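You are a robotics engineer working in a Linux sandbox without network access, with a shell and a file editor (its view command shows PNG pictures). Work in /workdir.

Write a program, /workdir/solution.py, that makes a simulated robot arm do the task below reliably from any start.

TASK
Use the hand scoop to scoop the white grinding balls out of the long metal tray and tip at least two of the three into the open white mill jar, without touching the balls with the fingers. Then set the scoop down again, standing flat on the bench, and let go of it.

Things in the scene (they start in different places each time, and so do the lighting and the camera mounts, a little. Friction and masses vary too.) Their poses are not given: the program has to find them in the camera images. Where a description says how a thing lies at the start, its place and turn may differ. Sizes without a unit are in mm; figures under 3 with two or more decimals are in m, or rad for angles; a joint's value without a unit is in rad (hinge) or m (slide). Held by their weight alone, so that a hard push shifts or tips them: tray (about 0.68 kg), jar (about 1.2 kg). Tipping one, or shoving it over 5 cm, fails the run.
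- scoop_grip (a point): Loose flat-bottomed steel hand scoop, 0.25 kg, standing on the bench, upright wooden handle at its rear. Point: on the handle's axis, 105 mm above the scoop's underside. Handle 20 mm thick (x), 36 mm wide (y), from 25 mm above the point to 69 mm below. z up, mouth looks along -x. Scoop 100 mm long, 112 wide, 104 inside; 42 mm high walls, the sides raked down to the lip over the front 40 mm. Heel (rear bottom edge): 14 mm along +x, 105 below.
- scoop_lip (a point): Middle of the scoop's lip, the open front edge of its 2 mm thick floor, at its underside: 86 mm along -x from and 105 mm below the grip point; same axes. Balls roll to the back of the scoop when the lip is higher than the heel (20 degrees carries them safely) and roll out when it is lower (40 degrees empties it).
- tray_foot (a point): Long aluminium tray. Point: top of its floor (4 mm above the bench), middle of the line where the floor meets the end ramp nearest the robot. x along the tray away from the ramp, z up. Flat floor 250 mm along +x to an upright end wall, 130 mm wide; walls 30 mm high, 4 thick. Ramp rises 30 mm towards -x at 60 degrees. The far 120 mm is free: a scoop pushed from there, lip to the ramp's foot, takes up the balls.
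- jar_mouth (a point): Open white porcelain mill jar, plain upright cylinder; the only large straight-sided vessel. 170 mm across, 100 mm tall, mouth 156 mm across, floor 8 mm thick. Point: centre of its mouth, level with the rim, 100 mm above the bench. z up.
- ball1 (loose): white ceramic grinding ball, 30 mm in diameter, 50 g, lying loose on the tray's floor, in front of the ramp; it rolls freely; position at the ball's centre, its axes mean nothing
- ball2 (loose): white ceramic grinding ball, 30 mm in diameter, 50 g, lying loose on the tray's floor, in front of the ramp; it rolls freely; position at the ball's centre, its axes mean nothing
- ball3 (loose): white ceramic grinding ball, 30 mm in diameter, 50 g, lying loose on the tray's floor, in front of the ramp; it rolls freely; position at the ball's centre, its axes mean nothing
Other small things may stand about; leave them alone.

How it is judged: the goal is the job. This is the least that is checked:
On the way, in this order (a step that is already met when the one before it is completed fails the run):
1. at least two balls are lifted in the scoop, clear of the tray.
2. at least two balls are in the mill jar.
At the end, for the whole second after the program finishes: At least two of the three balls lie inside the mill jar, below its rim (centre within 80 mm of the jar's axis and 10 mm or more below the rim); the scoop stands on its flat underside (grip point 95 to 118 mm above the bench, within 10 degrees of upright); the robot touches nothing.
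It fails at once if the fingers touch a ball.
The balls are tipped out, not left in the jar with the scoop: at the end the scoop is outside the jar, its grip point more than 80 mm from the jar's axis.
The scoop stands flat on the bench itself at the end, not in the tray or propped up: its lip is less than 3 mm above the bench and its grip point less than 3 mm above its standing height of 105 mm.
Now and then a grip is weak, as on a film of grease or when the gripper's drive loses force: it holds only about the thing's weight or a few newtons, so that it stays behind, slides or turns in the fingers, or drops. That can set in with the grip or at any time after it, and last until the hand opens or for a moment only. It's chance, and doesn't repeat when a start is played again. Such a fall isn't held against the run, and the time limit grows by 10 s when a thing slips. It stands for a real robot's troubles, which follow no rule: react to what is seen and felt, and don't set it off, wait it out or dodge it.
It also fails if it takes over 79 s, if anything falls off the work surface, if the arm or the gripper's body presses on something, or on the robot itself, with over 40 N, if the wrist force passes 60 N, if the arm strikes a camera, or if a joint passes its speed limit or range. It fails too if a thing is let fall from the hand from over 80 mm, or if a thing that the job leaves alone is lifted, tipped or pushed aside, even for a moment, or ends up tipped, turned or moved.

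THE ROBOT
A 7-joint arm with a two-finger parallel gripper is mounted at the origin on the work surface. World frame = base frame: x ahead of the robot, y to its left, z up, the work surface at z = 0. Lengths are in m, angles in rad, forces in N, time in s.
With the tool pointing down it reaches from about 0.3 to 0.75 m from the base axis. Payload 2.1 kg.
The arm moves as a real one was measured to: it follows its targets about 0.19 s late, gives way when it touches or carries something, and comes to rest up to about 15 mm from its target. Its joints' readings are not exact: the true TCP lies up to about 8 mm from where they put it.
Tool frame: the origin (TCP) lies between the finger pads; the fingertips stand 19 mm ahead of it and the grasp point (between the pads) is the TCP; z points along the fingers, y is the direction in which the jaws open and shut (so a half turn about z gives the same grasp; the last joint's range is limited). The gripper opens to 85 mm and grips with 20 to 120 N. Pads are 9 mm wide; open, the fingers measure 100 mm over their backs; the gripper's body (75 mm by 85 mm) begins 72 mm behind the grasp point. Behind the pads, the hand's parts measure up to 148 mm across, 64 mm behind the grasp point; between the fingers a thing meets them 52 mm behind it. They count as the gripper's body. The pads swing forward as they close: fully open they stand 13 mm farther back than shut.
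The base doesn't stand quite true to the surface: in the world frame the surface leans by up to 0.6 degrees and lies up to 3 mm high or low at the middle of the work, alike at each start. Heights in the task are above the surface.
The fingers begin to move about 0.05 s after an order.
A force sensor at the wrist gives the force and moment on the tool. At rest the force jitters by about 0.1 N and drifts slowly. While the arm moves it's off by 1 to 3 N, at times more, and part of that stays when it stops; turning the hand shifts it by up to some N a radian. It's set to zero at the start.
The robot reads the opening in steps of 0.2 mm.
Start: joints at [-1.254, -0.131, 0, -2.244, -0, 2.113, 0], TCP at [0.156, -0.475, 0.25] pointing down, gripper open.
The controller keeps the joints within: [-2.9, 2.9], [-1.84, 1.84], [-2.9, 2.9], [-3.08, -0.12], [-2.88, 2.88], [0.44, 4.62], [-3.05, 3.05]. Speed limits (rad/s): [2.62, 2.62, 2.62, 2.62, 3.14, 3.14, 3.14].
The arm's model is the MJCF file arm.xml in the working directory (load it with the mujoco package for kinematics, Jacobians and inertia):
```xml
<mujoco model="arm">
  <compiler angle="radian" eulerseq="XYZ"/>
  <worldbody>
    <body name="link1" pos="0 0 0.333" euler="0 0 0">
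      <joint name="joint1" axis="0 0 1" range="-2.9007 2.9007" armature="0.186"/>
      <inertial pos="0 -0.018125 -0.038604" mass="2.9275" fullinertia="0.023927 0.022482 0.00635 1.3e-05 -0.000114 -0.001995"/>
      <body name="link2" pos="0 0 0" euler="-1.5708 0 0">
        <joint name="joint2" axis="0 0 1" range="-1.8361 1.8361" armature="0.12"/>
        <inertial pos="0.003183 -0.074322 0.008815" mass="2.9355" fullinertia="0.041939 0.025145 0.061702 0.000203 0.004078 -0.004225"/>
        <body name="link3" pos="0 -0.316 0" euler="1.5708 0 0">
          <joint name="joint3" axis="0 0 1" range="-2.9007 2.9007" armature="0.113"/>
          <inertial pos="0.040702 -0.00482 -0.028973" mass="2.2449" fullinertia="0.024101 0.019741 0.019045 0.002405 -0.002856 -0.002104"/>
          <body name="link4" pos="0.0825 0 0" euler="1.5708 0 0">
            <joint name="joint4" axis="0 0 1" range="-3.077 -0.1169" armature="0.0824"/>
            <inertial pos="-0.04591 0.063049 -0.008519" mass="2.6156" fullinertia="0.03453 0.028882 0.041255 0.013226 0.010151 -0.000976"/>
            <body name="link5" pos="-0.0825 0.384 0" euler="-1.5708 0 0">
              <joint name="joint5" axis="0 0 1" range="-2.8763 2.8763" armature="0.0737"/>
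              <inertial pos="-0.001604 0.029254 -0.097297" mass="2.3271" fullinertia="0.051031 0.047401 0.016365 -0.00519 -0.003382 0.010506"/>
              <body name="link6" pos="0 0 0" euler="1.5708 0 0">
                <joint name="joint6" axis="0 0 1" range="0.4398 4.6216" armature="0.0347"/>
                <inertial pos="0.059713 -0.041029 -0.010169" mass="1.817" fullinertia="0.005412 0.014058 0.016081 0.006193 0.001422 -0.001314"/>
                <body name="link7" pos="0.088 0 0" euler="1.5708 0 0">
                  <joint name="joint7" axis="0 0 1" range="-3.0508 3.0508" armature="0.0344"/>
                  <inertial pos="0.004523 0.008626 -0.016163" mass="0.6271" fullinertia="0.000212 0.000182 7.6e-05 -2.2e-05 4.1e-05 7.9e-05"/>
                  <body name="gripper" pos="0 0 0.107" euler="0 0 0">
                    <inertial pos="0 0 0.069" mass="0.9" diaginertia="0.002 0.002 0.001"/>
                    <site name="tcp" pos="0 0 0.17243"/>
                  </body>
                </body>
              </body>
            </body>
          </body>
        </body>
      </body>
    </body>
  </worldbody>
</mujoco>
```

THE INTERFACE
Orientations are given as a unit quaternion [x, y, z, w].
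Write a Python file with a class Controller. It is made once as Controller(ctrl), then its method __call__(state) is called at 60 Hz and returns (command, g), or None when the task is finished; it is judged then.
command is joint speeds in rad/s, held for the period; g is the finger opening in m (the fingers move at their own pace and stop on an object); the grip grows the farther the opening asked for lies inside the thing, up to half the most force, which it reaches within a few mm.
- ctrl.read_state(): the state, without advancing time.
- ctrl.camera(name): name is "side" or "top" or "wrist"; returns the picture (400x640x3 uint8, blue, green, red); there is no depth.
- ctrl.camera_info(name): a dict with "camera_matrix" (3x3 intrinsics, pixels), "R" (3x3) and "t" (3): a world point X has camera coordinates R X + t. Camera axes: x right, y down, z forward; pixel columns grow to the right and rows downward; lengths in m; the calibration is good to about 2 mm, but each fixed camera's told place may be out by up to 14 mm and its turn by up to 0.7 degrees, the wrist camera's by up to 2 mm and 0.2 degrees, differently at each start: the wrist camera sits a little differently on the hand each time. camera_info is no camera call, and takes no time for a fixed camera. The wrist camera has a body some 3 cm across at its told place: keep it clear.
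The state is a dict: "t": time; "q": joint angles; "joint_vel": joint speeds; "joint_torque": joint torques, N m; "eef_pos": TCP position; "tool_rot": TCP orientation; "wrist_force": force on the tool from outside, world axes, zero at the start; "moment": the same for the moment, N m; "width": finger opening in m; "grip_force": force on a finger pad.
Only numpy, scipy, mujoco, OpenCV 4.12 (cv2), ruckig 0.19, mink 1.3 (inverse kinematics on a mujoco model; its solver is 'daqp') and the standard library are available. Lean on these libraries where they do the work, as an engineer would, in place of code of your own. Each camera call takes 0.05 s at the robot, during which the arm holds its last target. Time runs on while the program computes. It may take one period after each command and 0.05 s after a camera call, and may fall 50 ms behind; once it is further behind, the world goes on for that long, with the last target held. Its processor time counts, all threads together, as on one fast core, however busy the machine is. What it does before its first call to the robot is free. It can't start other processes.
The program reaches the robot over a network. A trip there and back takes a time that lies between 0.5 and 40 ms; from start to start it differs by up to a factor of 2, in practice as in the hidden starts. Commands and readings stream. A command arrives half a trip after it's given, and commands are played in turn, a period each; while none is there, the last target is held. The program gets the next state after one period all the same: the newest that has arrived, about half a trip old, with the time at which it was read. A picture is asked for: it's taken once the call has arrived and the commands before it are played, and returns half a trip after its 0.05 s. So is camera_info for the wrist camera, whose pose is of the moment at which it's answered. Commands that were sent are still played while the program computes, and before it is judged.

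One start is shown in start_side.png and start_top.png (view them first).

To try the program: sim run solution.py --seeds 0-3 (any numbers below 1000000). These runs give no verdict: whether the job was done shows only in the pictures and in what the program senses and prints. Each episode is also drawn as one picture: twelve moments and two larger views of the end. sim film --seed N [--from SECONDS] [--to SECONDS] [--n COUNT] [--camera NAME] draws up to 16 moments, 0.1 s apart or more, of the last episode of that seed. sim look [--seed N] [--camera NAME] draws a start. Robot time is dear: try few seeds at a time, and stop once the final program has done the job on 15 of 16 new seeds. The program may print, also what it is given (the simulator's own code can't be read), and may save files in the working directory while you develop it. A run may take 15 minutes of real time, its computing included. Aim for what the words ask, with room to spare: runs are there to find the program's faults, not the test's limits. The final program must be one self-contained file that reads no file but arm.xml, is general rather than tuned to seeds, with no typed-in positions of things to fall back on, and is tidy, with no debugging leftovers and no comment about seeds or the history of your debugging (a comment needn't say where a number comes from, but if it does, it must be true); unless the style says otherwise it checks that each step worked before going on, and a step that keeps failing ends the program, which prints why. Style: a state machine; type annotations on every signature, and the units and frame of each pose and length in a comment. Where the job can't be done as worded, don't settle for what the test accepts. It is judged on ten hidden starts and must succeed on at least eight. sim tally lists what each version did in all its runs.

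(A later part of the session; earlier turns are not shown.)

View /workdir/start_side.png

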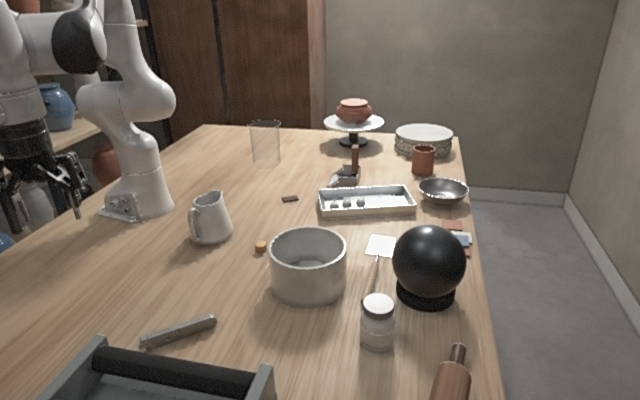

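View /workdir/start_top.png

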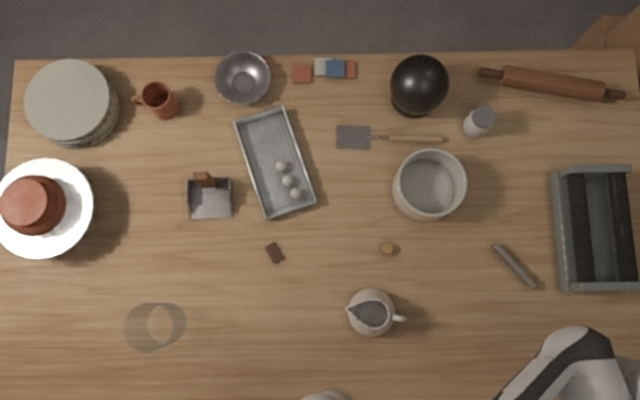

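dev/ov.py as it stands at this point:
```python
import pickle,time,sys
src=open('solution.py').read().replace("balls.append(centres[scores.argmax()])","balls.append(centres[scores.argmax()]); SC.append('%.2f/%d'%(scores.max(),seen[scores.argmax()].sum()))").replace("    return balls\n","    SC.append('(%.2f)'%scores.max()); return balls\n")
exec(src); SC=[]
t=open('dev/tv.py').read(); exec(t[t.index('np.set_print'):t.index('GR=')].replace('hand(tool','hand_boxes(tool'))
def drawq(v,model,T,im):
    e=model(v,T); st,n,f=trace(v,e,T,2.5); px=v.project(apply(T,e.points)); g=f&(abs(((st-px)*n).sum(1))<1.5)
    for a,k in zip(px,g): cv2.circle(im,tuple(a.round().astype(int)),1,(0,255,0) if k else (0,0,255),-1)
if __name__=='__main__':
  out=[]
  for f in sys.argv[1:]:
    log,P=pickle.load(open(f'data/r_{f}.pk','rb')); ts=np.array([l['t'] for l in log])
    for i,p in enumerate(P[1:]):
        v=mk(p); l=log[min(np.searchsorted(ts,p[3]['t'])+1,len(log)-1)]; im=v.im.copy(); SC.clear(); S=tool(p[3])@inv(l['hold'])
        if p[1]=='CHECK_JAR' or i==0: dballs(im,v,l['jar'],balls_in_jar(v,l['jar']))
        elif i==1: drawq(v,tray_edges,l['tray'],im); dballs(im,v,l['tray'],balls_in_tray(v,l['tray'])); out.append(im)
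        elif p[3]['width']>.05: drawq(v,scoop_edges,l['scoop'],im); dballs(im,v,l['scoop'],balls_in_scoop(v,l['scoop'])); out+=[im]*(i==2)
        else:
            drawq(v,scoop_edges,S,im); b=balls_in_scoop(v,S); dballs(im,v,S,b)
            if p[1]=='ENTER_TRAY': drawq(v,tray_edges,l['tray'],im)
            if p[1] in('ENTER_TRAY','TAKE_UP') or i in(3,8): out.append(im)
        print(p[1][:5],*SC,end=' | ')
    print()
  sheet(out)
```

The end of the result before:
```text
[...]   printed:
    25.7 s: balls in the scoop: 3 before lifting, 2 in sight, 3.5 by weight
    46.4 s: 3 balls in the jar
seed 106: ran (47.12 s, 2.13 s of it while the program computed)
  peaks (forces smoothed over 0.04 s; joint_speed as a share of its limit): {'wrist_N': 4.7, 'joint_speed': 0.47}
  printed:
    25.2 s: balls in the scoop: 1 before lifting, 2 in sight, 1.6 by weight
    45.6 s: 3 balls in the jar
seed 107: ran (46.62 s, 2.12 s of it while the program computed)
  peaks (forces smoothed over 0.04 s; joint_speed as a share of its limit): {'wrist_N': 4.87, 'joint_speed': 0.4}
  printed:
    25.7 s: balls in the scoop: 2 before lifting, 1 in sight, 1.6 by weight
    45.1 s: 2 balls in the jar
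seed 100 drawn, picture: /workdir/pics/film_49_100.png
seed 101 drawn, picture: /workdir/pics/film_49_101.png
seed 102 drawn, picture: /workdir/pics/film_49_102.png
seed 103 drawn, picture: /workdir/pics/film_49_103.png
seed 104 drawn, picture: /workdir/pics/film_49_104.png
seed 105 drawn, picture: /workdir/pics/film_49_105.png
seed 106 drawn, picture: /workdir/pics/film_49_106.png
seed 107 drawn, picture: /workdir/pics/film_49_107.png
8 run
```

```bash
cd /workdir; sim film --seed 103 --from 20 --to 27 --n 8 --camera wrist; sim film --seed 107 --from 19 --to 27 --n 8 --camera wrist; python3 - <<'E'
import cv2,numpy as np,glob
a=[cv2.imread(sorted(glob.glob(f'pics/part_*_{s}.png'))[-1]) for s in (103,107)]
cv2.imwrite('m1.png',np.vstack(a))
o=[cv2.resize(cv2.imread(f'pics/film_49_{s}.png')[675:],None,fx=.8,fy=.8,interpolation=cv2.INTER_AREA) for s in range(100,108)]
cv2.imwrite('m.png',np.vstack([np.hstack(o[i:i+2]) for i in range(0,8,2)]))
E
```

View /workdir/m.png

View /workdir/m1.png

```text
picture: /workdir/pics/part_3_103.png
picture: /workdir/pics/part_4_107.png
```

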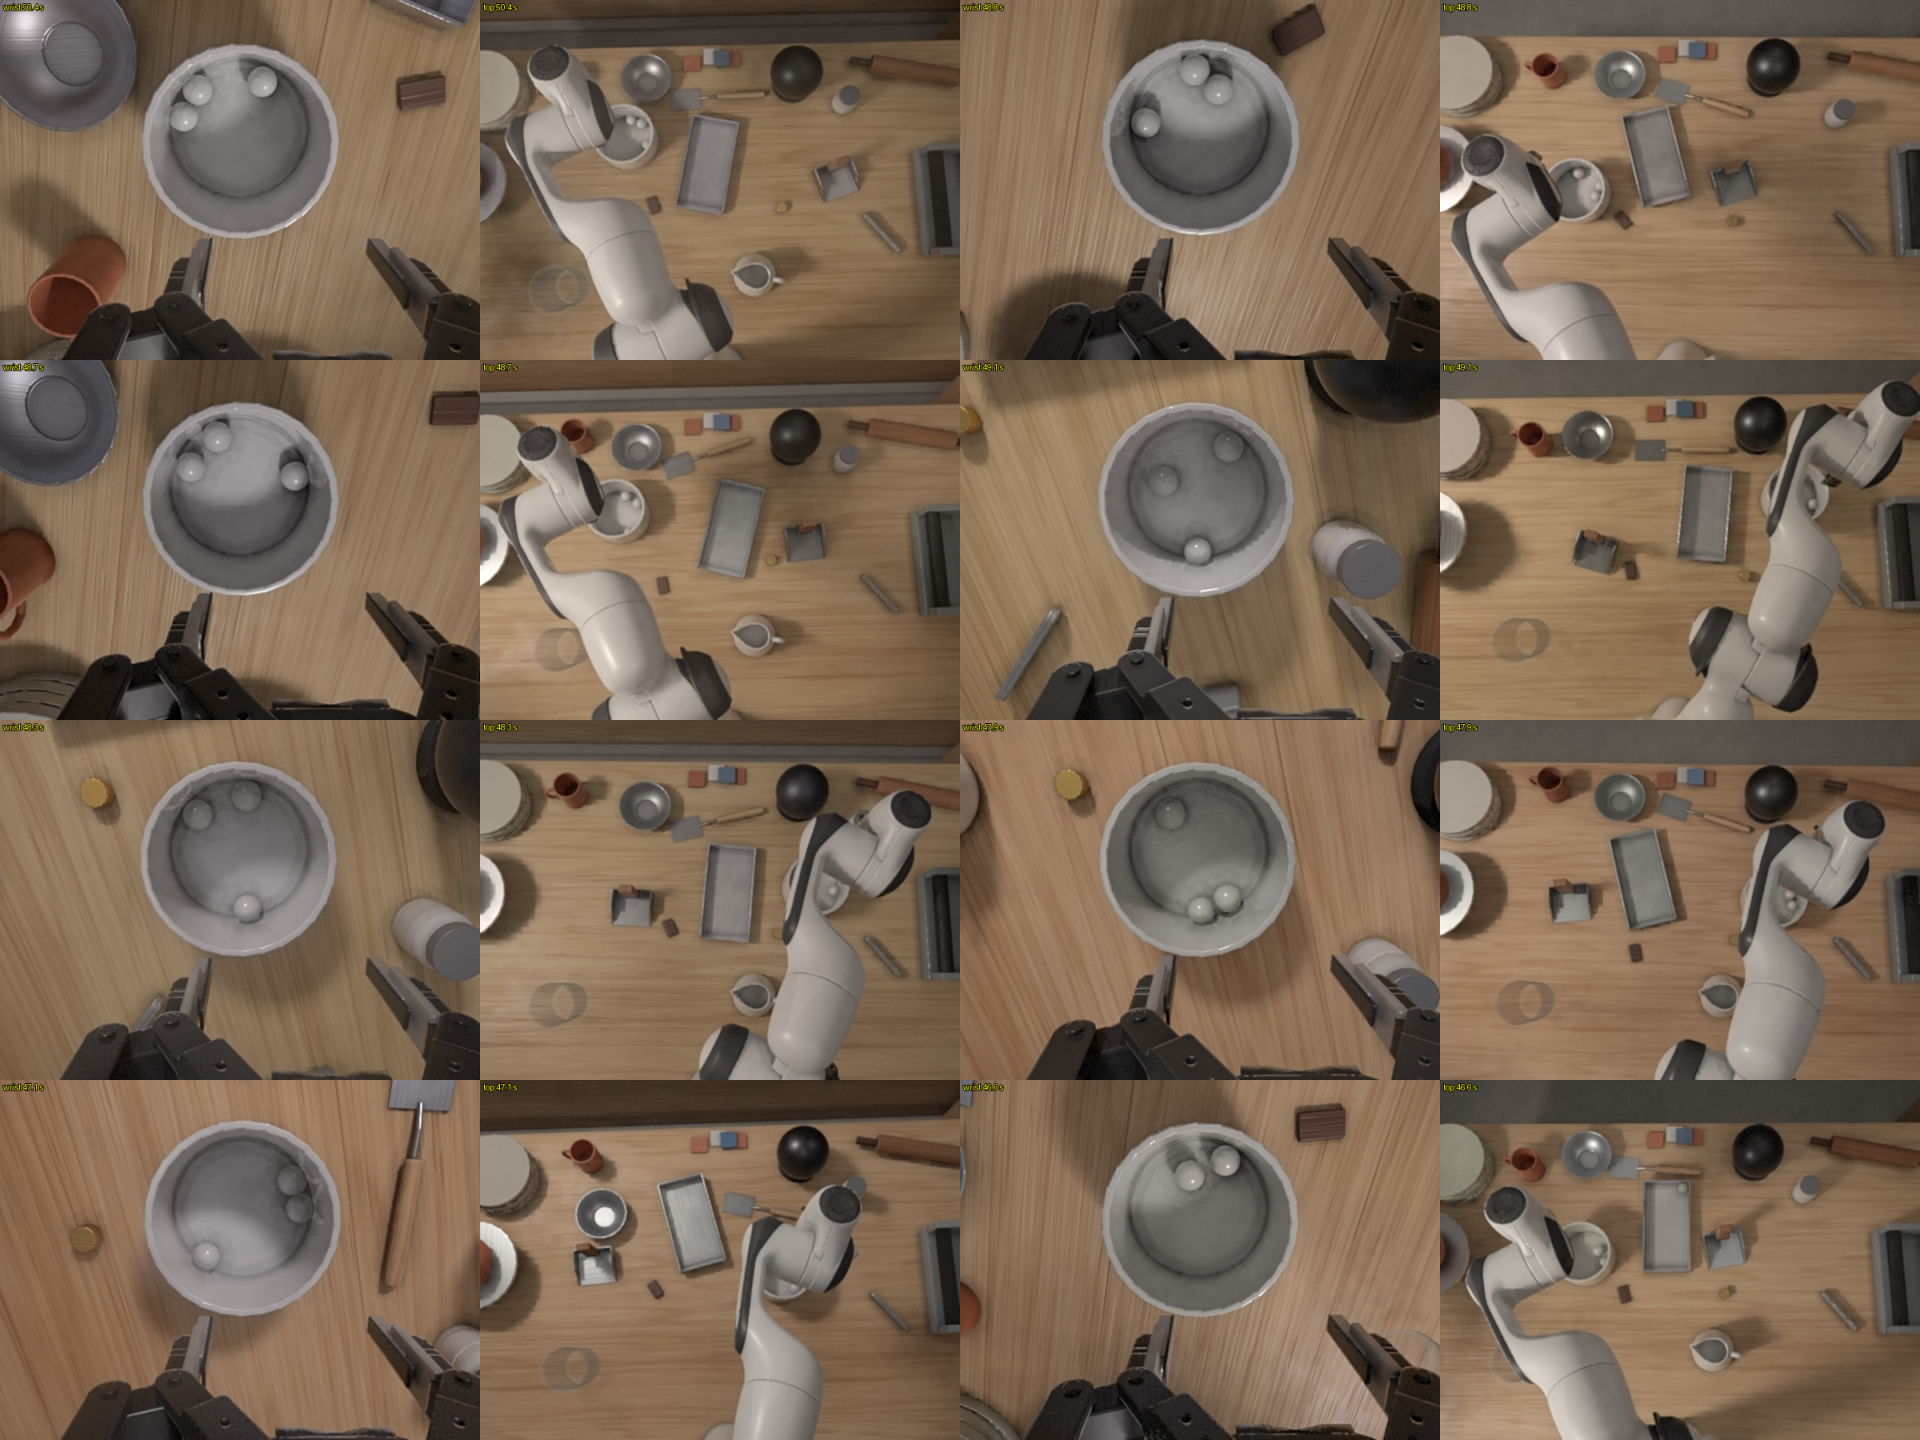

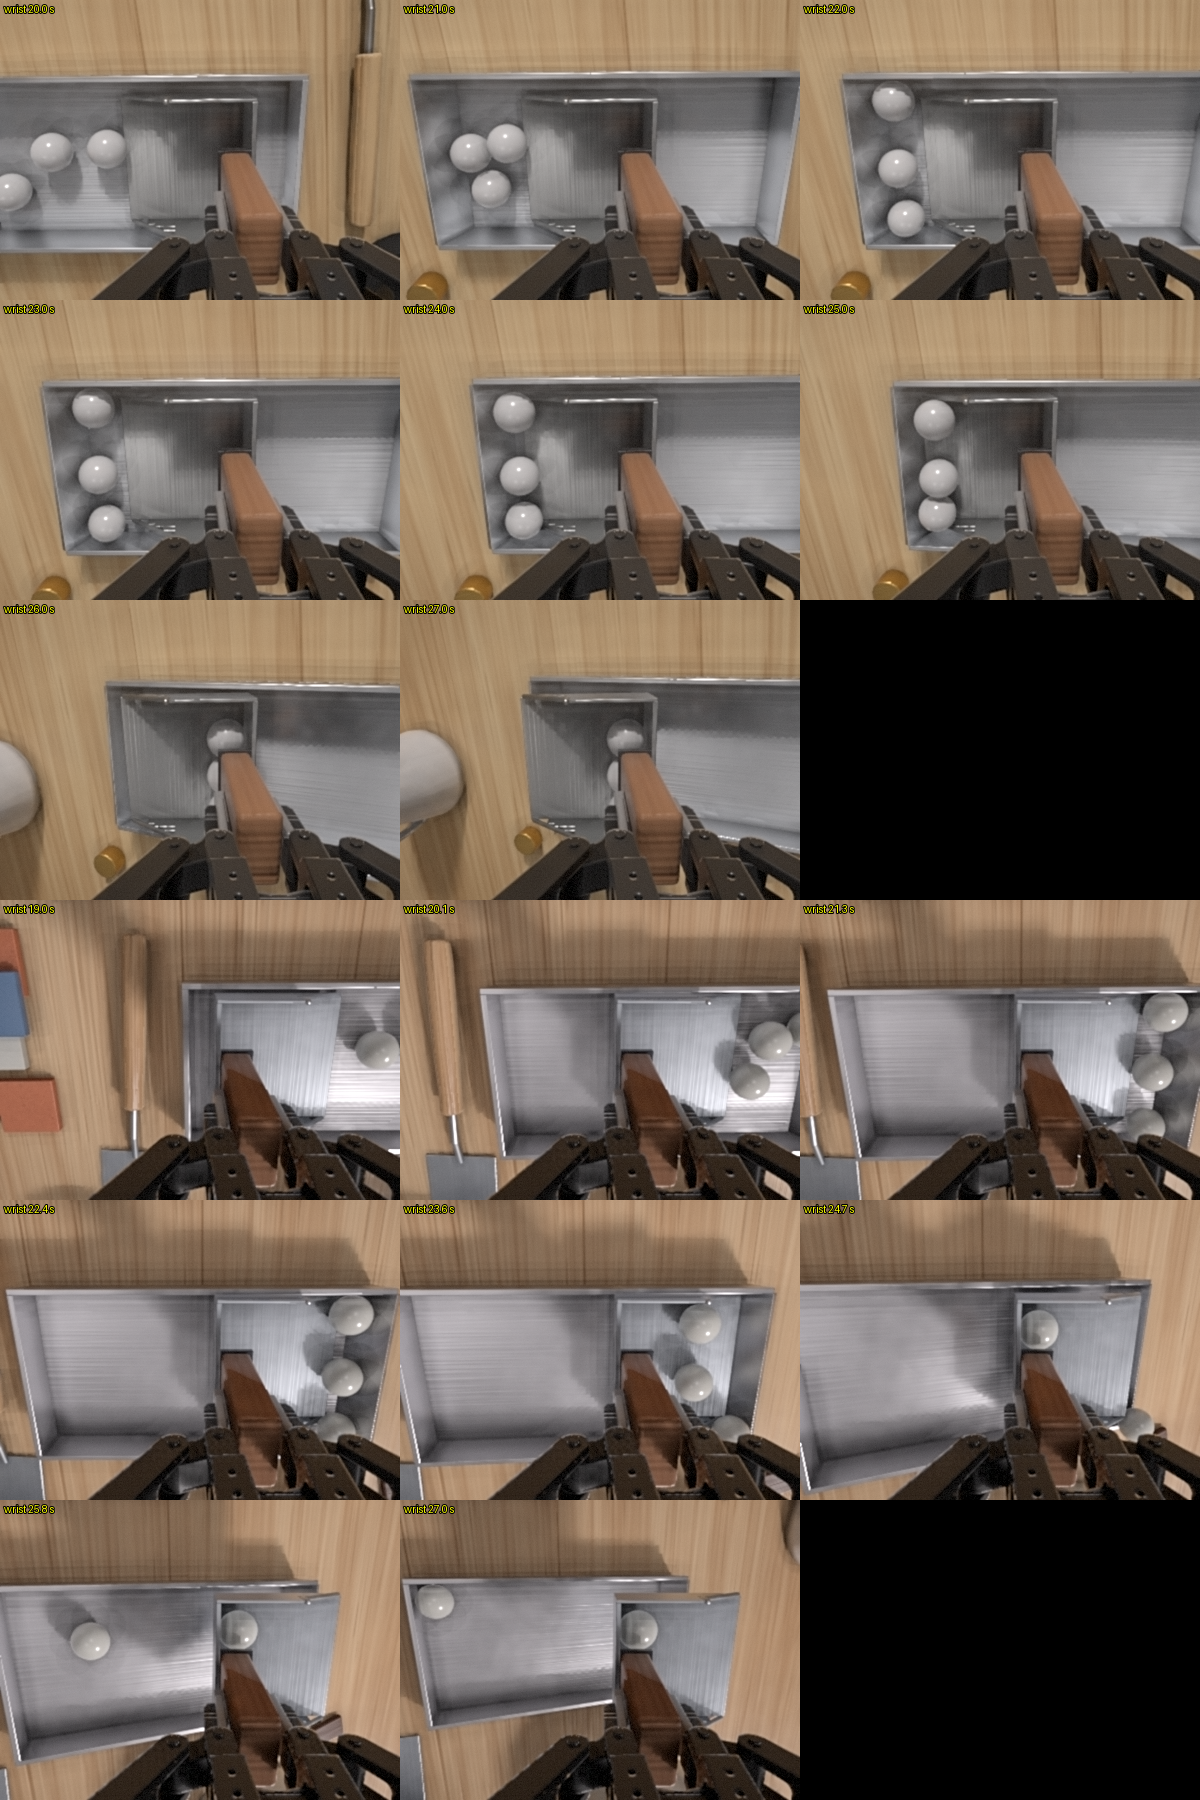

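```bash
cd /workdir; cat > dev/lat.py <<'E'
exec(open('dev/ov.py').read().split("if __name__")[0])
out=[]
for f in ('1529','22825','15388','22073','34387','1530'):
    log,P=pickle.load(open(f'data/r_{f}.pk','rb')); ts=np.array([l['t'] for l in log])
    p=[p for p in P if p[1]=='SWEEP'][0]; v=mk(p); l=log[np.searchsorted(ts,p[3]['t'])+1]; S=tool(p[3])@inv(l['hold']); im=v.im.copy()
    drawq(v,tray_edges,l['tray'],im); drawq(v,scoop_edges,S,im); out.append(im)
    print(f,'lip',(inv(l['tray'])@S@LIP)[:3,3]*1e3,'eye',apply(inv(l['tray']),v.eye)*1e3,'hold',l['hold'][:3,3]*1e3,p[2]['K'][1,2].round())
sheet(out)
E
python3 dev/lat.py
```

View /workdir/m.png

```text
1529 lip [23.3 -1.3 -6.9] eye [ 84.1  75.5 237.3] hold [ 0.5 -1.2 92. ] 192.0
22825 lip [26.6  0.5 -0.5] eye [ 87.8  81.  243.7] hold [-1.3  2.5 92. ] 192.0
15388 lip [27.2 -0.4 -6.8] eye [ 88.   76.  237.4] hold [-0.2 -1.8 92. ] 192.0
22073 lip [21.7 -1.9  0.5] eye [131.3 -82.6 244.6] hold [-0.3 -1.5 92. ] 192.0
34387 lip [22.1 -1.1  2. ] eye [132.5 -80.7 245.9] hold [ 1.  -0.2 92. ] 192.0
1530 lip [22.  -4.7  2.2] eye [134.  -84.4 246.1] hold [ 1.3 -1.  92. ] 192.0
```

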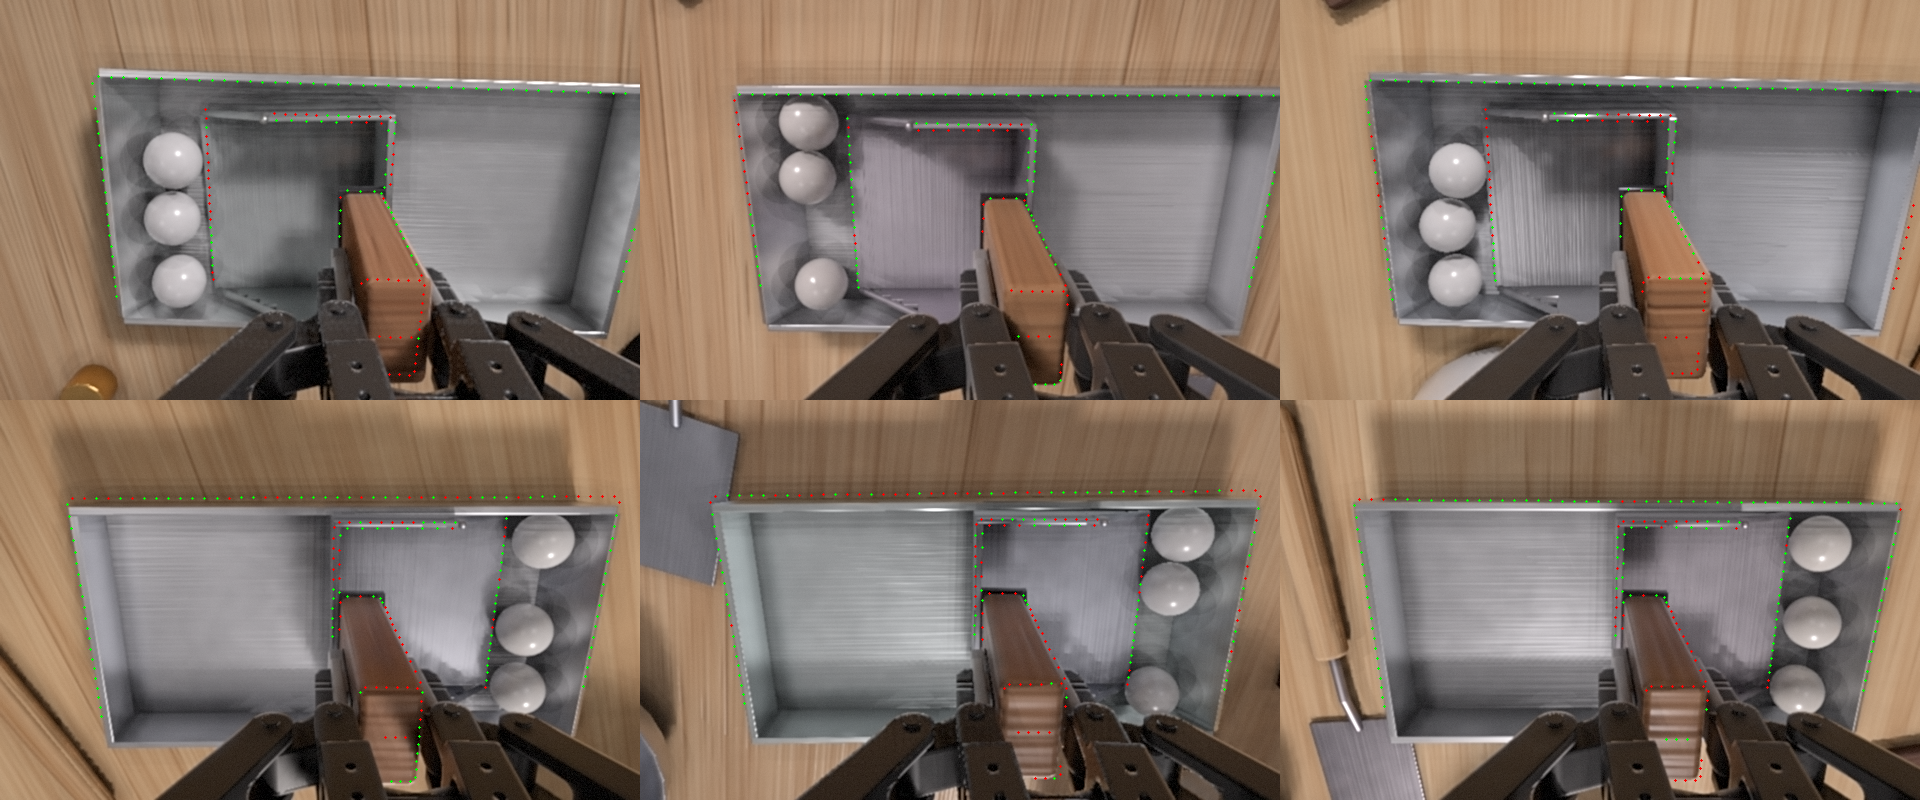

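```bash
cd /workdir; cat dev/b_vision.py; cat dev/lat.py; cat dev/ov.py
```

```bash
cd /workdir; cat dev/d_task.py
```

```bash
cd /workdir; cat dev/a_head.py dev/c_motion.py; cat dev/wrap.txt
```

```text
# -------------------------------------------------------------------------- vision
# How far a pose may lie from its guess: twists, m and rad.
ON_BENCH = np.array([0.045, 0.045, 0.012, 0.0, 0.0, 0.25])
FINE = np.array([0.006, 0.006, 0.004, 0.04, 0.04, 0.04])
FINE_FLAT = FINE * (1, 1, 1, 0, 0, 1)
DROPPED_FLAT = np.array([0.09, 0.09, 0.008, 0.0, 0.0, 0.7])
DROPPED_ASKEW = np.array([0.07, 0.07, 0.04, 0.45, 0.45, 0.6])
ROUND = np.array([1, 1, 1, 0, 0, 0])  # factor for a thing whose turn does not show
GOOD_FIT = 0.45  # least share of a thing's edges that a picture must confirm
FEW_EDGES = 25  # edge samples below which a thing counts as out of sight


class View:
    """A picture, where it was taken from, and what is known to block it.

    Two channels are used.  Warmth (red minus blue, relative) tells wood from metal and
    porcelain, in shadow too; log brightness tells greys apart.
    """

    def __init__(self, image: Array, matrix: Array, camera: Array, blockers: Sequence[Box] = ()) -> None:
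        """`camera` is the camera's pose, world."""
        self.matrix = matrix  # intrinsics, px
        self.eye = camera[:3, 3]  # m, world
        self.from_world = inv(camera)
        self.blockers = list(blockers)
        colour = image.astype(np.float32)
        total = colour.sum(axis=2) + 10
        self.channels = np.dstack([(colour[..., 2] - colour[..., 0]) / total, np.log(total + 20)])
        self.sharp = self.smooth(0.8)
        self.usable = np.ones(total.shape, np.float32)  # 0 on edges known to be other things'
        self.slopes_by_sigma: dict[float, Array] = {}

    def project(self, points: Array) -> Array:
        """Pixels of points (m, world)."""
        rays = apply(self.from_world, points) @ self.matrix.T
        return rays[..., :2] / rays[..., 2:]

    def sees(self, points: Array, more: Sequence[Box] = ()) -> Array:
        """Which points (m, world) are in the picture and hidden by no box."""
        pixels = self.project(points)
        seen = ((pixels > 3) & (pixels < np.array(self.channels.shape[1::-1]) - 4)).all(axis=-1)
        seen &= sample(self.usable, pixels.reshape(len(pixels), -1, 2)).reshape(seen.shape) > 0.5
        for box in (*self.blockers, *more):
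            seen &= ~box.hides(self.eye, points)
        return seen

    def smooth(self, sigma: float) -> Array:
        """Both channels, blurred by sigma (px)."""
        return cv2.GaussianBlur(self.channels, (0, 0), sigma)

    def slopes(self, sigma: float) -> Array:
        """Warmth along u, brightness along u, then both along v; a unit step peaks near 1."""
        if sigma not in self.slopes_by_sigma:
            blurred, gain = self.smooth(sigma), 2.5 * np.hypot(sigma, 1.0) / 8
            slopes = [cv2.Sobel(blurred, -1, *order, scale=gain) for order in ((1, 0), (0, 1))]
            self.slopes_by_sigma[sigma] = np.dstack(slopes) * self.usable[..., None]
        return self.slopes_by_sigma[sigma]

    def disregard(self, points: Array) -> None:
        """Leave a band along a closed line (m, world) out of further fits."""
        if (apply(self.from_world, points)[:, 2] > 0.02).all():
            cv2.polylines(self.usable, [self.project(points).round().astype(np.int32)], True, 0.0, 9)
            self.slopes_by_sigma.clear()


def sample(image: Array, pixels: Array) -> Array:
    """The image at a (rows, columns, 2) array of pixels; zero outside."""
    return cv2.remap(image, pixels.astype(np.float32), None, cv2.INTER_LINEAR)


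@dataclass
class Edges:
    """Samples along a thing's edges, anticlockwise round its faces."""

    points: Array  # m, the thing's frame
    tangents: Array  # unit vectors, the thing's frame
    signs: Array  # (warmth, brightness): +1 rises outwards, -1 falls, 0 not known

    @staticmethod
    def along(corners: Sequence[Numbers], signs: tuple[int, int], step: float) -> Edges:
        """Samples about `step` apart (m) on a line through the corners (m)."""
        points, tangents = [], []
        for a, b in zip(np.array(corners[:-1]), np.array(corners[1:])):
            count = max(1, round(norm(b - a) / step))
            points += [a + (b - a) * (i + 0.5) / count for i in range(count)]
            tangents += [(b - a) / norm(b - a)] * count
        return Edges(np.array(points), np.array(tangents), np.tile(signs, (len(points), 1)))

    def __add__(self, other: Edges) -> Edges:
        return Edges(*(np.concatenate(pair) for pair in zip(vars(self).values(), vars(other).values())))

    def __getitem__(self, keep: Array | slice) -> Edges:
        return Edges(self.points[keep], self.tangents[keep], self.signs[keep])


def tray_outline(out: float) -> Array:
    """Closed line (m, tray frame) on the tray's rim, `out` (m) outside its inner edge."""
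    near, far, side = -RAMP_RUN - out, TRAY_LENGTH + out, TRAY_HALF_WIDTH + out
    return np.array([(x, y * side, TRAY_WALL) for x, y in ((near, -1), (far, -1), (far, 1), (near, 1), (near, -1))])


def jar_outline(radius: float) -> Array:
    """Closed line (m, jar frame) on the jar's rim."""
    return np.array([(radius * np.cos(a), radius * np.sin(a), JAR_HEIGHT) for a in np.linspace(0, 2 * np.pi, 73)])


def scoop_outline(inset: float) -> Array:
    """Line (m, scoop frame) on the top of the scoop's walls, `inset` (m) inside their outer edge."""
    back, side = HEEL_X - inset, SCOOP_HALF_WIDTH - inset
    return np.array([(x, y * side, SCOOP_WALL) for x, y in ((RAKE_X, -1), (back, -1), (back, 1), (RAKE_X, 1))])


TRAY_RIM = Edges.along(tray_outline(TRAY_SHEET), (1, 0), 0.006)
JAR_RIM = Edges.along(jar_outline(JAR_RADIUS), (1, 0), 0.01)
# The scoop's rim shines; its raked sides mirror the bench and are left out.
SCOOP_RIM = (Edges.along(scoop_outline(0.0), (1, 0), 0.005) + Edges.along(scoop_outline(0.003), (0, 1), 0.007)
             + Edges.along([(LIP_X, y * SCOOP_HALF_WIDTH, SCOOP_FLOOR) for y in (1, -1)], (1, 0), 0.005))

Model = Callable[[View, Array], Edges]  # the edges that a view shows of a thing at a pose


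def tray_edges(view: View, frame: Array) -> Edges:
    """The visible rim of a tray at a pose."""
    return TRAY_RIM[view.sees(apply(frame, TRAY_RIM.points))]


def jar_edges(view: View, frame: Array) -> Edges:
    """The visible rim of a jar at a pose."""
    return JAR_RIM[view.sees(apply(frame, JAR_RIM.points))]


def scoop_edges(view: View, frame: Array) -> Edges:
    """The visible lip, rim and handle of a scoop at a pose."""
    edges = SCOOP_RIM[view.sees(apply(frame, SCOOP_RIM.points), [handle_box(frame)])]
    eye = apply(inv(frame), view.eye)  # m, scoop frame
    bounds = np.array([HANDLE_LOW, HANDLE_HIGH])
    sides = []  # directed edges of the handle's faces that look at the eye
    for axis in range(3):
        for end, outward in ((0, -1), (1, 1)):
            if outward * (eye[axis] - bounds[end, axis]) > 0:
                loop = [(0, 0), (1, 0), (1, 1), (0, 1), (0, 0)][::outward]
                face = [tuple(bounds[np.roll((end, *ij), axis), range(3)]) for ij in loop]
                sides += zip(face[:-1], face[1:])
    for a, b in sides:
        on_outline = (b, a) not in sides
        if on_outline or (a < b and a[2] == b[2]):
            ends = [np.multiply(c, (0.94, 0.94, 1) if c[2] == HANDLE_HIGH[2] else 1) for c in (a, b)]  # rounded top
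            edge = Edges.along(ends, (-1 if on_outline else 0, 0), 0.003 if min(a[2], b[2]) > 0.1 else 0.007)
            edges += edge[view.sees(apply(frame, edge.points))]
    return edges


def handle_box(frame: Array) -> Box:
    """The handle, with its socket, of a scoop at the pose."""
    return Box(frame, np.subtract(HANDLE_LOW, 0.003), np.add(HANDLE_HIGH, 0.003))


def edge_pixels(view: View, edges: Edges, frames: Array) -> tuple[Array, Array]:
    """Pixels and outward unit normals of the edges, for a pose or a stack of poses."""
    turns = frames[..., :3, :3].swapaxes(-1, -2)
    points = edges.points @ turns + frames[..., None, :3, 3]
    pixels = view.project(points)
    ahead = view.project(points + 0.001 * edges.tangents @ turns) - pixels
    return pixels, ahead[..., ::-1] * (-1, 1) / (norm(ahead, axis=-1, keepdims=True) + 1e-9)


def signed(edges: Edges, steps: Array) -> tuple[Array, Array]:
    """Outward steps in warmth and brightness (last axes: sample, channel), positive if as expected."""
    warm, bright = edges.signs.T
    return warm * steps[..., 0], np.where(bright == 0, np.abs(steps[..., 1]), bright * steps[..., 1])


def support(view: View, edges: Edges, frames: Array, sigma: float) -> Array:
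    """How well the picture, blurred by sigma (px), bears out the edges at each of a stack of poses."""
    pixels, normals = edge_pixels(view, edges, frames)
    slopes = sample(view.slopes(sigma), pixels)
    warm, bright = signed(edges, slopes[..., :2] * normals[..., :1] + slopes[..., 2:] * normals[..., 1:])
    return (np.tanh(warm / 0.1) + 0.5 * np.tanh(bright / 0.25)).sum(axis=1) / max(len(edges.points), 1)


def scatter(frame: Array, pivot: Numbers, twists: Array) -> Array:
    """Stack of poses: `frame` after each twist about the pivot (m, in `frame`)."""
    frames = np.tile(np.eye(4), (len(twists), 1, 1))
    frames[:, :3, :3] = Rotation.from_rotvec(twists[:, 3:]).as_matrix() @ frame[:3, :3]
    frames[:, :3, 3] = apply(frame, pivot) + twists[:, :3] - frames[:, :3, :3] @ pivot
    return frames


def search(views: Sequence[View], model: Model, guess: Array, spread: Array, count: int) -> Array:
    """Annealed random search, `count` poses a round, within +-spread (a twist) of a pose."""
    rng = np.random.default_rng(0)
    pivot = model(views[0], guess).points.mean(axis=0)
    trials = rng.uniform(-1, 1, (3 * count, 6)) * spread
    best = guess
    for sigma, width in ((6.0, 0.2), (5.0, 0.14), (3.5, 0.09), (2.5, 0.06), (1.8, 0.04), (1.2, 0.02), (1.0, 0.0)):
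        frames = scatter(guess, pivot, trials)
        scores = sum(support(view, model(view, best)[::2], frames, sigma) for view in views)
        best, elite = frames[scores.argmax()], trials[np.argsort(-scores)[: count // 30]]
        offspring = np.repeat(elite, 29, axis=0)
        offspring += rng.normal(size=offspring.shape) * width * spread
        trials = np.clip(np.r_[elite, offspring], -spread, spread)
    return best


def trace(view: View, edges: Edges, frame: Array, reach: float) -> tuple[Array, Array, Array]:
    """Look across each edge up to `reach` (px): the steps' pixels, the normals, which were found."""
    pixels, normals = edge_pixels(view, edges, frame)
    offsets = np.arange(-reach - 1.5, reach + 1.6, 0.5)
    profiles = sample(view.sharp, pixels + offsets[:, None, None] * normals)
    warm, bright = signed(edges, profiles[4:] - profiles[:-4])
    strength = np.maximum(warm, 0) / 0.03 + np.tanh(bright / 0.2)
    peak = strength[1:-1].argmax(axis=0) + 1
    before, top, after = (strength[peak + i, np.arange(len(peak))] for i in (-1, 0, 1))
    nudge = np.clip(0.5 * (before - after) / np.minimum(before - 2 * top + after, -1e-9), -1, 1)
    return pixels + (offsets[peak + 2] + 0.5 * nudge)[:, None] * normals, normals, top > 0.4


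def refine(views: Sequence[View], model: Model, guess: Array, spread: Array) -> tuple[Array, float]:
    """Fit a pose to the edges, within +-spread (a twist; zero fixes an axis) of the guess.

    Returns the pose and the share of the visible edges that lie on a step in the pictures.
    """
    change, frame, quality = np.zeros(6), guess, 0.0
    for reach in (5.0, 3.0, 2.5):
        shown = [(view, model(view, frame)) for view in views]
        if min(len(edges.points) for _, edges in shown) < FEW_EDGES:
            return guess, 0.0
        traces = [(view, edges, *trace(view, edges, frame, reach)) for view, edges in shown]

        def misses(trial: Array) -> Array:
            """Distances from the steps (px), then a weak pull towards the guess."""
            at = moved(guess, trial * spread)
            gaps = [((view.project(apply(at, edges.points)) - steps) * normals).sum(axis=1)[found]
                    for view, edges, steps, normals, found in traces]
            return np.concatenate([*gaps, 0.5 * trial])

        fit = least_squares(misses, change, bounds=(-1, 1), loss="cauchy", f_scale=reach / 4, max_nfev=10, ftol=1e-3)
        change, frame = fit.x, moved(guess, fit.x * spread)
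        quality = float((np.abs(fit.fun[:-6]) < 1.5).sum() / sum(len(edges.points) for _, edges in shown))
    return frame, quality


def locate(views: Sequence[View], model: Model, guess: Array, spread: Array, count: int = 600) -> tuple[Array, float]:
    """Pose of a thing within +-spread (a twist) of the guess, and the quality of the fit."""
    if len(model(views[0], guess).points) < FEW_EDGES:
        return guess, 0.0
    return refine(views, model, search(views, model, guess, spread, count), np.minimum(spread, FINE))


def slide_in_hand(view: View, scoop: Array, pivot: Array) -> Array | None:
    """The scoop's pose if it has slid or rolled about the pivot (m, scoop frame) between the pads."""
    steps = np.meshgrid(np.arange(-0.002, 0.0021, 0.001), np.arange(-0.002, 0.0021, 0.002),
                        np.arange(-0.045, 0.0121, 0.0015), np.arange(-0.2, 0.21, 0.025), 0, 0)
    twists = np.stack(steps, axis=-1).reshape(-1, 6)  # m and rad, scoop frame
    frames = scoop @ scatter(np.eye(4), pivot, twists)
    scores = support(view, scoop_edges(view, scoop)[::2], frames, 1.5)
    unmoved = (np.abs(twists[:, 2]) < 0.007) & (np.abs(twists[:, 3]) < 0.06)
    return frames[scores.argmax()] if scores.max() > 1.13 * scores[unmoved].max() else None


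def find_balls(view: View, frame: Array, centres: Array, blockers: Sequence[Box] = ()) -> list[Array]:
    """Those of the candidate centres (m, in `frame`) round which the picture shows a ball's outline."""
    world = apply(frame, centres)
    rays = world - view.eye
    rays /= norm(rays, axis=1, keepdims=True)
    across = np.cross(rays, view.from_world[1, :3])
    across /= norm(across, axis=1, keepdims=True)
    turns = np.linspace(0, 2 * np.pi, 32, endpoint=False)[None, :, None]
    spokes = np.cos(turns) * across[:, None] + np.sin(turns) * np.cross(rays, across)[:, None]
    outline = world[:, None] + BALL_RADIUS * spokes
    pixels = view.project(outline)
    outward = pixels - view.project(world)[:, None]
    outward /= norm(outward, axis=-1, keepdims=True)
    slopes = sample(np.ascontiguousarray(view.slopes(1.2)[..., 1::2]), pixels)
    size = norm(slopes, axis=-1) + 1e-6
    evidence = np.tanh(size / 0.08) * ((slopes * outward).sum(axis=-1) / size) ** 8
    seen = view.sees(outline, blockers)
    scores = (evidence * seen).sum(axis=1) / (seen.sum(axis=1) + 4)
    scores[seen.sum(axis=1) < 8] = 0  # under a quarter of the outline in sight
    balls = []
    while len(balls) < 3 and scores.max() > 0.55:
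        balls.append(centres[scores.argmax()])
        scores[norm(centres - balls[-1], axis=1) < 1.7 * BALL_RADIUS] = 0
    return balls


def balls_in_tray(view: View, tray: Array, up_to: float = TRAY_LENGTH - 0.010) -> list[Array]:
    """Centres (m, tray frame) of the balls seen on the tray's floor, up to x = `up_to` (m)."""
    side = TRAY_HALF_WIDTH - BALL_RADIUS + 0.007  # m
    return find_balls(view, tray, grid((0.0, up_to), (-side, side), BALL_RADIUS, 0.0017).reshape(-1, 3))


def balls_in_scoop(view: View, scoop: Array, from_x: float = LIP_X) -> list[Array]:
    """Centres (m, scoop frame) of the balls seen on the scoop's floor, from x = `from_x` (m) back."""
    centres = grid((from_x, -0.002), (-0.042, 0.043), SCOOP_FLOOR + BALL_RADIUS, 0.0015).reshape(-1, 3)
    return find_balls(view, scoop, centres, [handle_box(scoop)])


def balls_in_jar(view: View, jar: Array) -> list[Array]:
    """Centres (m, jar frame) of the balls seen on the jar's floor."""
    room = JAR_MOUTH_RADIUS - BALL_RADIUS + 0.004  # m
    centres = grid((-room, room), (-room, room), JAR_FLOOR + BALL_RADIUS, 0.0015).reshape(-1, 3)
    return find_balls(view, jar, centres[norm(centres[:, :2], axis=1) < room])


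def rough_poses(view: View) -> tuple[Array, Array, Array]:
    """Rough poses of tray, jar and scoop from the overhead view: grey footprints on wood."""
    cell = 0.004  # m
    warmth = view.smooth(0.7)[..., 0]
    wood, metal = np.median(warmth), np.percentile(warmth, 8)
    grey = np.clip(2 * (wood - warmth) / (wood - metal) - 0.5, 0, 1).astype(np.float32)
    red = np.clip((warmth - wood) / (wood - metal) + 0.5, 0, 1).astype(np.float32)

    def footprints(height: float, half: Numbers, corner: float, yaws: Array, count: int) -> list[Array]:
        """Best poses for a rounded rectangle (half sides, corner radius; m) at a height (m)."""
        places = grid((0.15, 0.98), (-0.72, 0.72), height, cell)
        plan = sample(grey, view.project(places))
        steps = np.arange(-int(norm(half) / cell) - 4, int(norm(half) / cell) + 5) * cell
        window = np.stack(np.meshgrid(steps, steps, indexing="ij"), axis=-1)
        scores = []
        for yaw in yaws:
            beyond = np.abs(window @ pose(yaw=yaw)[:2, :2]) - half + corner
            gap = norm(np.maximum(beyond, 0), axis=-1) + np.minimum(beyond.max(axis=-1), 0) - corner
            core, border, around = gap < -0.003, np.abs(gap + 0.009) < 0.006, np.abs(gap - 0.010) < 0.005
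            kernel = 0.5 * core / core.sum() + 0.5 * border / border.sum() - around / around.sum()
            scores.append(cv2.filter2D(plan, -1, kernel.astype(np.float32)))
        best, best_yaw = np.max(scores, axis=0), yaws[np.argmax(scores, axis=0)]
        best[np.abs(norm(places[..., :2], axis=-1) - 0.55) > 0.25] = -1  # out of the arm's reach
        found = []
        while len(found) < count and best.max() > 0.45:
            at = np.unravel_index(best.argmax(), best.shape)
            found.append(pose((*places[at][:2], 0), best_yaw[at]))
            best[norm(places - places[at], axis=-1) < 0.08] = -1
        return found

    def likeness(scoop: Array) -> float:
        """Edge fit of a scoop, plus how much its handle looks like wood rather than metal."""
        handle = apply(scoop, [[(0, y, z) for y in (-0.008, 0, 0.008) for z in (0.07, 0.09, 0.11)]])
        return refine([view], scoop_edges, scoop, 2 * FINE_FLAT)[1] + sample(red, view.project(handle)).mean()

    trays = footprints(0.025, (0.139, 0.071), 0.0, np.radians(np.arange(-45, 46, 3)), 1)
    jars = footprints(0.080, (0.088, 0.088), 0.088, np.zeros(1), 1)
    pans = footprints(0.020, (0.052, 0.058), 0.0, np.radians(np.arange(-48, 49, 6)), 5)
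    if not (trays and jars and pans):
        raise Failure("the overhead view does not show tray, jar and scoop")
    pans = [pan for pan in pans if min(norm(twist(pan, other)[:3]) for other in trays + jars) > 0.12] or pans
    scoop = max((pan @ inv(PAN) for pan in pans), key=likeness)
    return trays[0] @ pose((-(TRAY_LENGTH - RAMP_RUN) / 2, 0, TRAY_SHEET)), jars[0], scoop


exec(open('dev/ov.py').read().split("if __name__")[0])
out=[]
for f in ('1529','22825','15388','22073','34387','1530'):
    log,P=pickle.load(open(f'data/r_{f}.pk','rb')); ts=np.array([l['t'] for l in log])
    p=[p for p in P if p[1]=='SWEEP'][0]; v=mk(p); l=log[np.searchsorted(ts,p[3]['t'])+1]; S=tool(p[3])@inv(l['hold']); im=v.im.copy()
    drawq(v,tray_edges,l['tray'],im); drawq(v,scoop_edges,S,im); out.append(im)
    print(f,'lip',(inv(l['tray'])@S@LIP)[:3,3]*1e3,'eye',apply(inv(l['tray']),v.eye)*1e3,'hold',l['hold'][:3,3]*1e3,p[2]['K'][1,2].round())
sheet(out)
import pickle,time,sys
src=open('solution.py').read().replace("balls.append(centres[scores.argmax()])","balls.append(centres[scores.argmax()]); SC.append('%.2f/%d'%(scores.max(),seen[scores.argmax()].sum()))").replace("    return balls\n","    SC.append('(%.2f)'%scores.max()); return balls\n")
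exec(src); SC=[]
t=open('dev/tv.py').read(); exec(t[t.index('np.set_print'):t.index('GR=')].replace('hand(tool','hand_boxes(tool'))
def drawq(v,model,T,im):
    e=model(v,T); st,n,f=trace(v,e,T,2.5); px=v.project(apply(T,e.points)); g=f&(abs(((st-px)*n).sum(1))<1.5)
    for a,k in zip(px,g): cv2.circle(im,tuple(a.round().astype(int)),1,(0,255,0) if k else (0,0,255),-1)
if __name__=='__main__':
  out=[]
  for f in sys.argv[1:]:
    log,P=pickle.load(open(f'data/r_{f}.pk','rb')); ts=np.array([l['t'] for l in log])
    for i,p in enumerate(P[1:]):
        v=mk(p); l=log[min(np.searchsorted(ts,p[3]['t'])+1,len(log)-1)]; im=v.im.copy(); SC.clear(); S=tool(p[3])@inv(l['hold'])
        if p[1]=='CHECK_JAR' or i==0: dballs(im,v,l['jar'],balls_in_jar(v,l['jar']))
        elif i==1: drawq(v,tray_edges,l['tray'],im); dballs(im,v,l['tray'],balls_in_tray(v,l['tray'])); out.append(im)
        elif p[3]['width']>.05: drawq(v,scoop_edges,l['scoop'],im); dballs(im,v,l['scoop'],balls_in_scoop(v,l['scoop'])); out+=[im]*(i==2)
        else:
            drawq(v,scoop_edges,S,im); b=balls_in_scoop(v,S); dballs(im,v,S,b)
            if p[1]=='ENTER_TRAY': drawq(v,tray_edges,l['tray'],im)
            if p[1] in('ENTER_TRAY','TAKE_UP') or i in(3,8): out.append(im)
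        print(p[1][:5],*SC,end=' | ')
    print()
  sheet(out)
```

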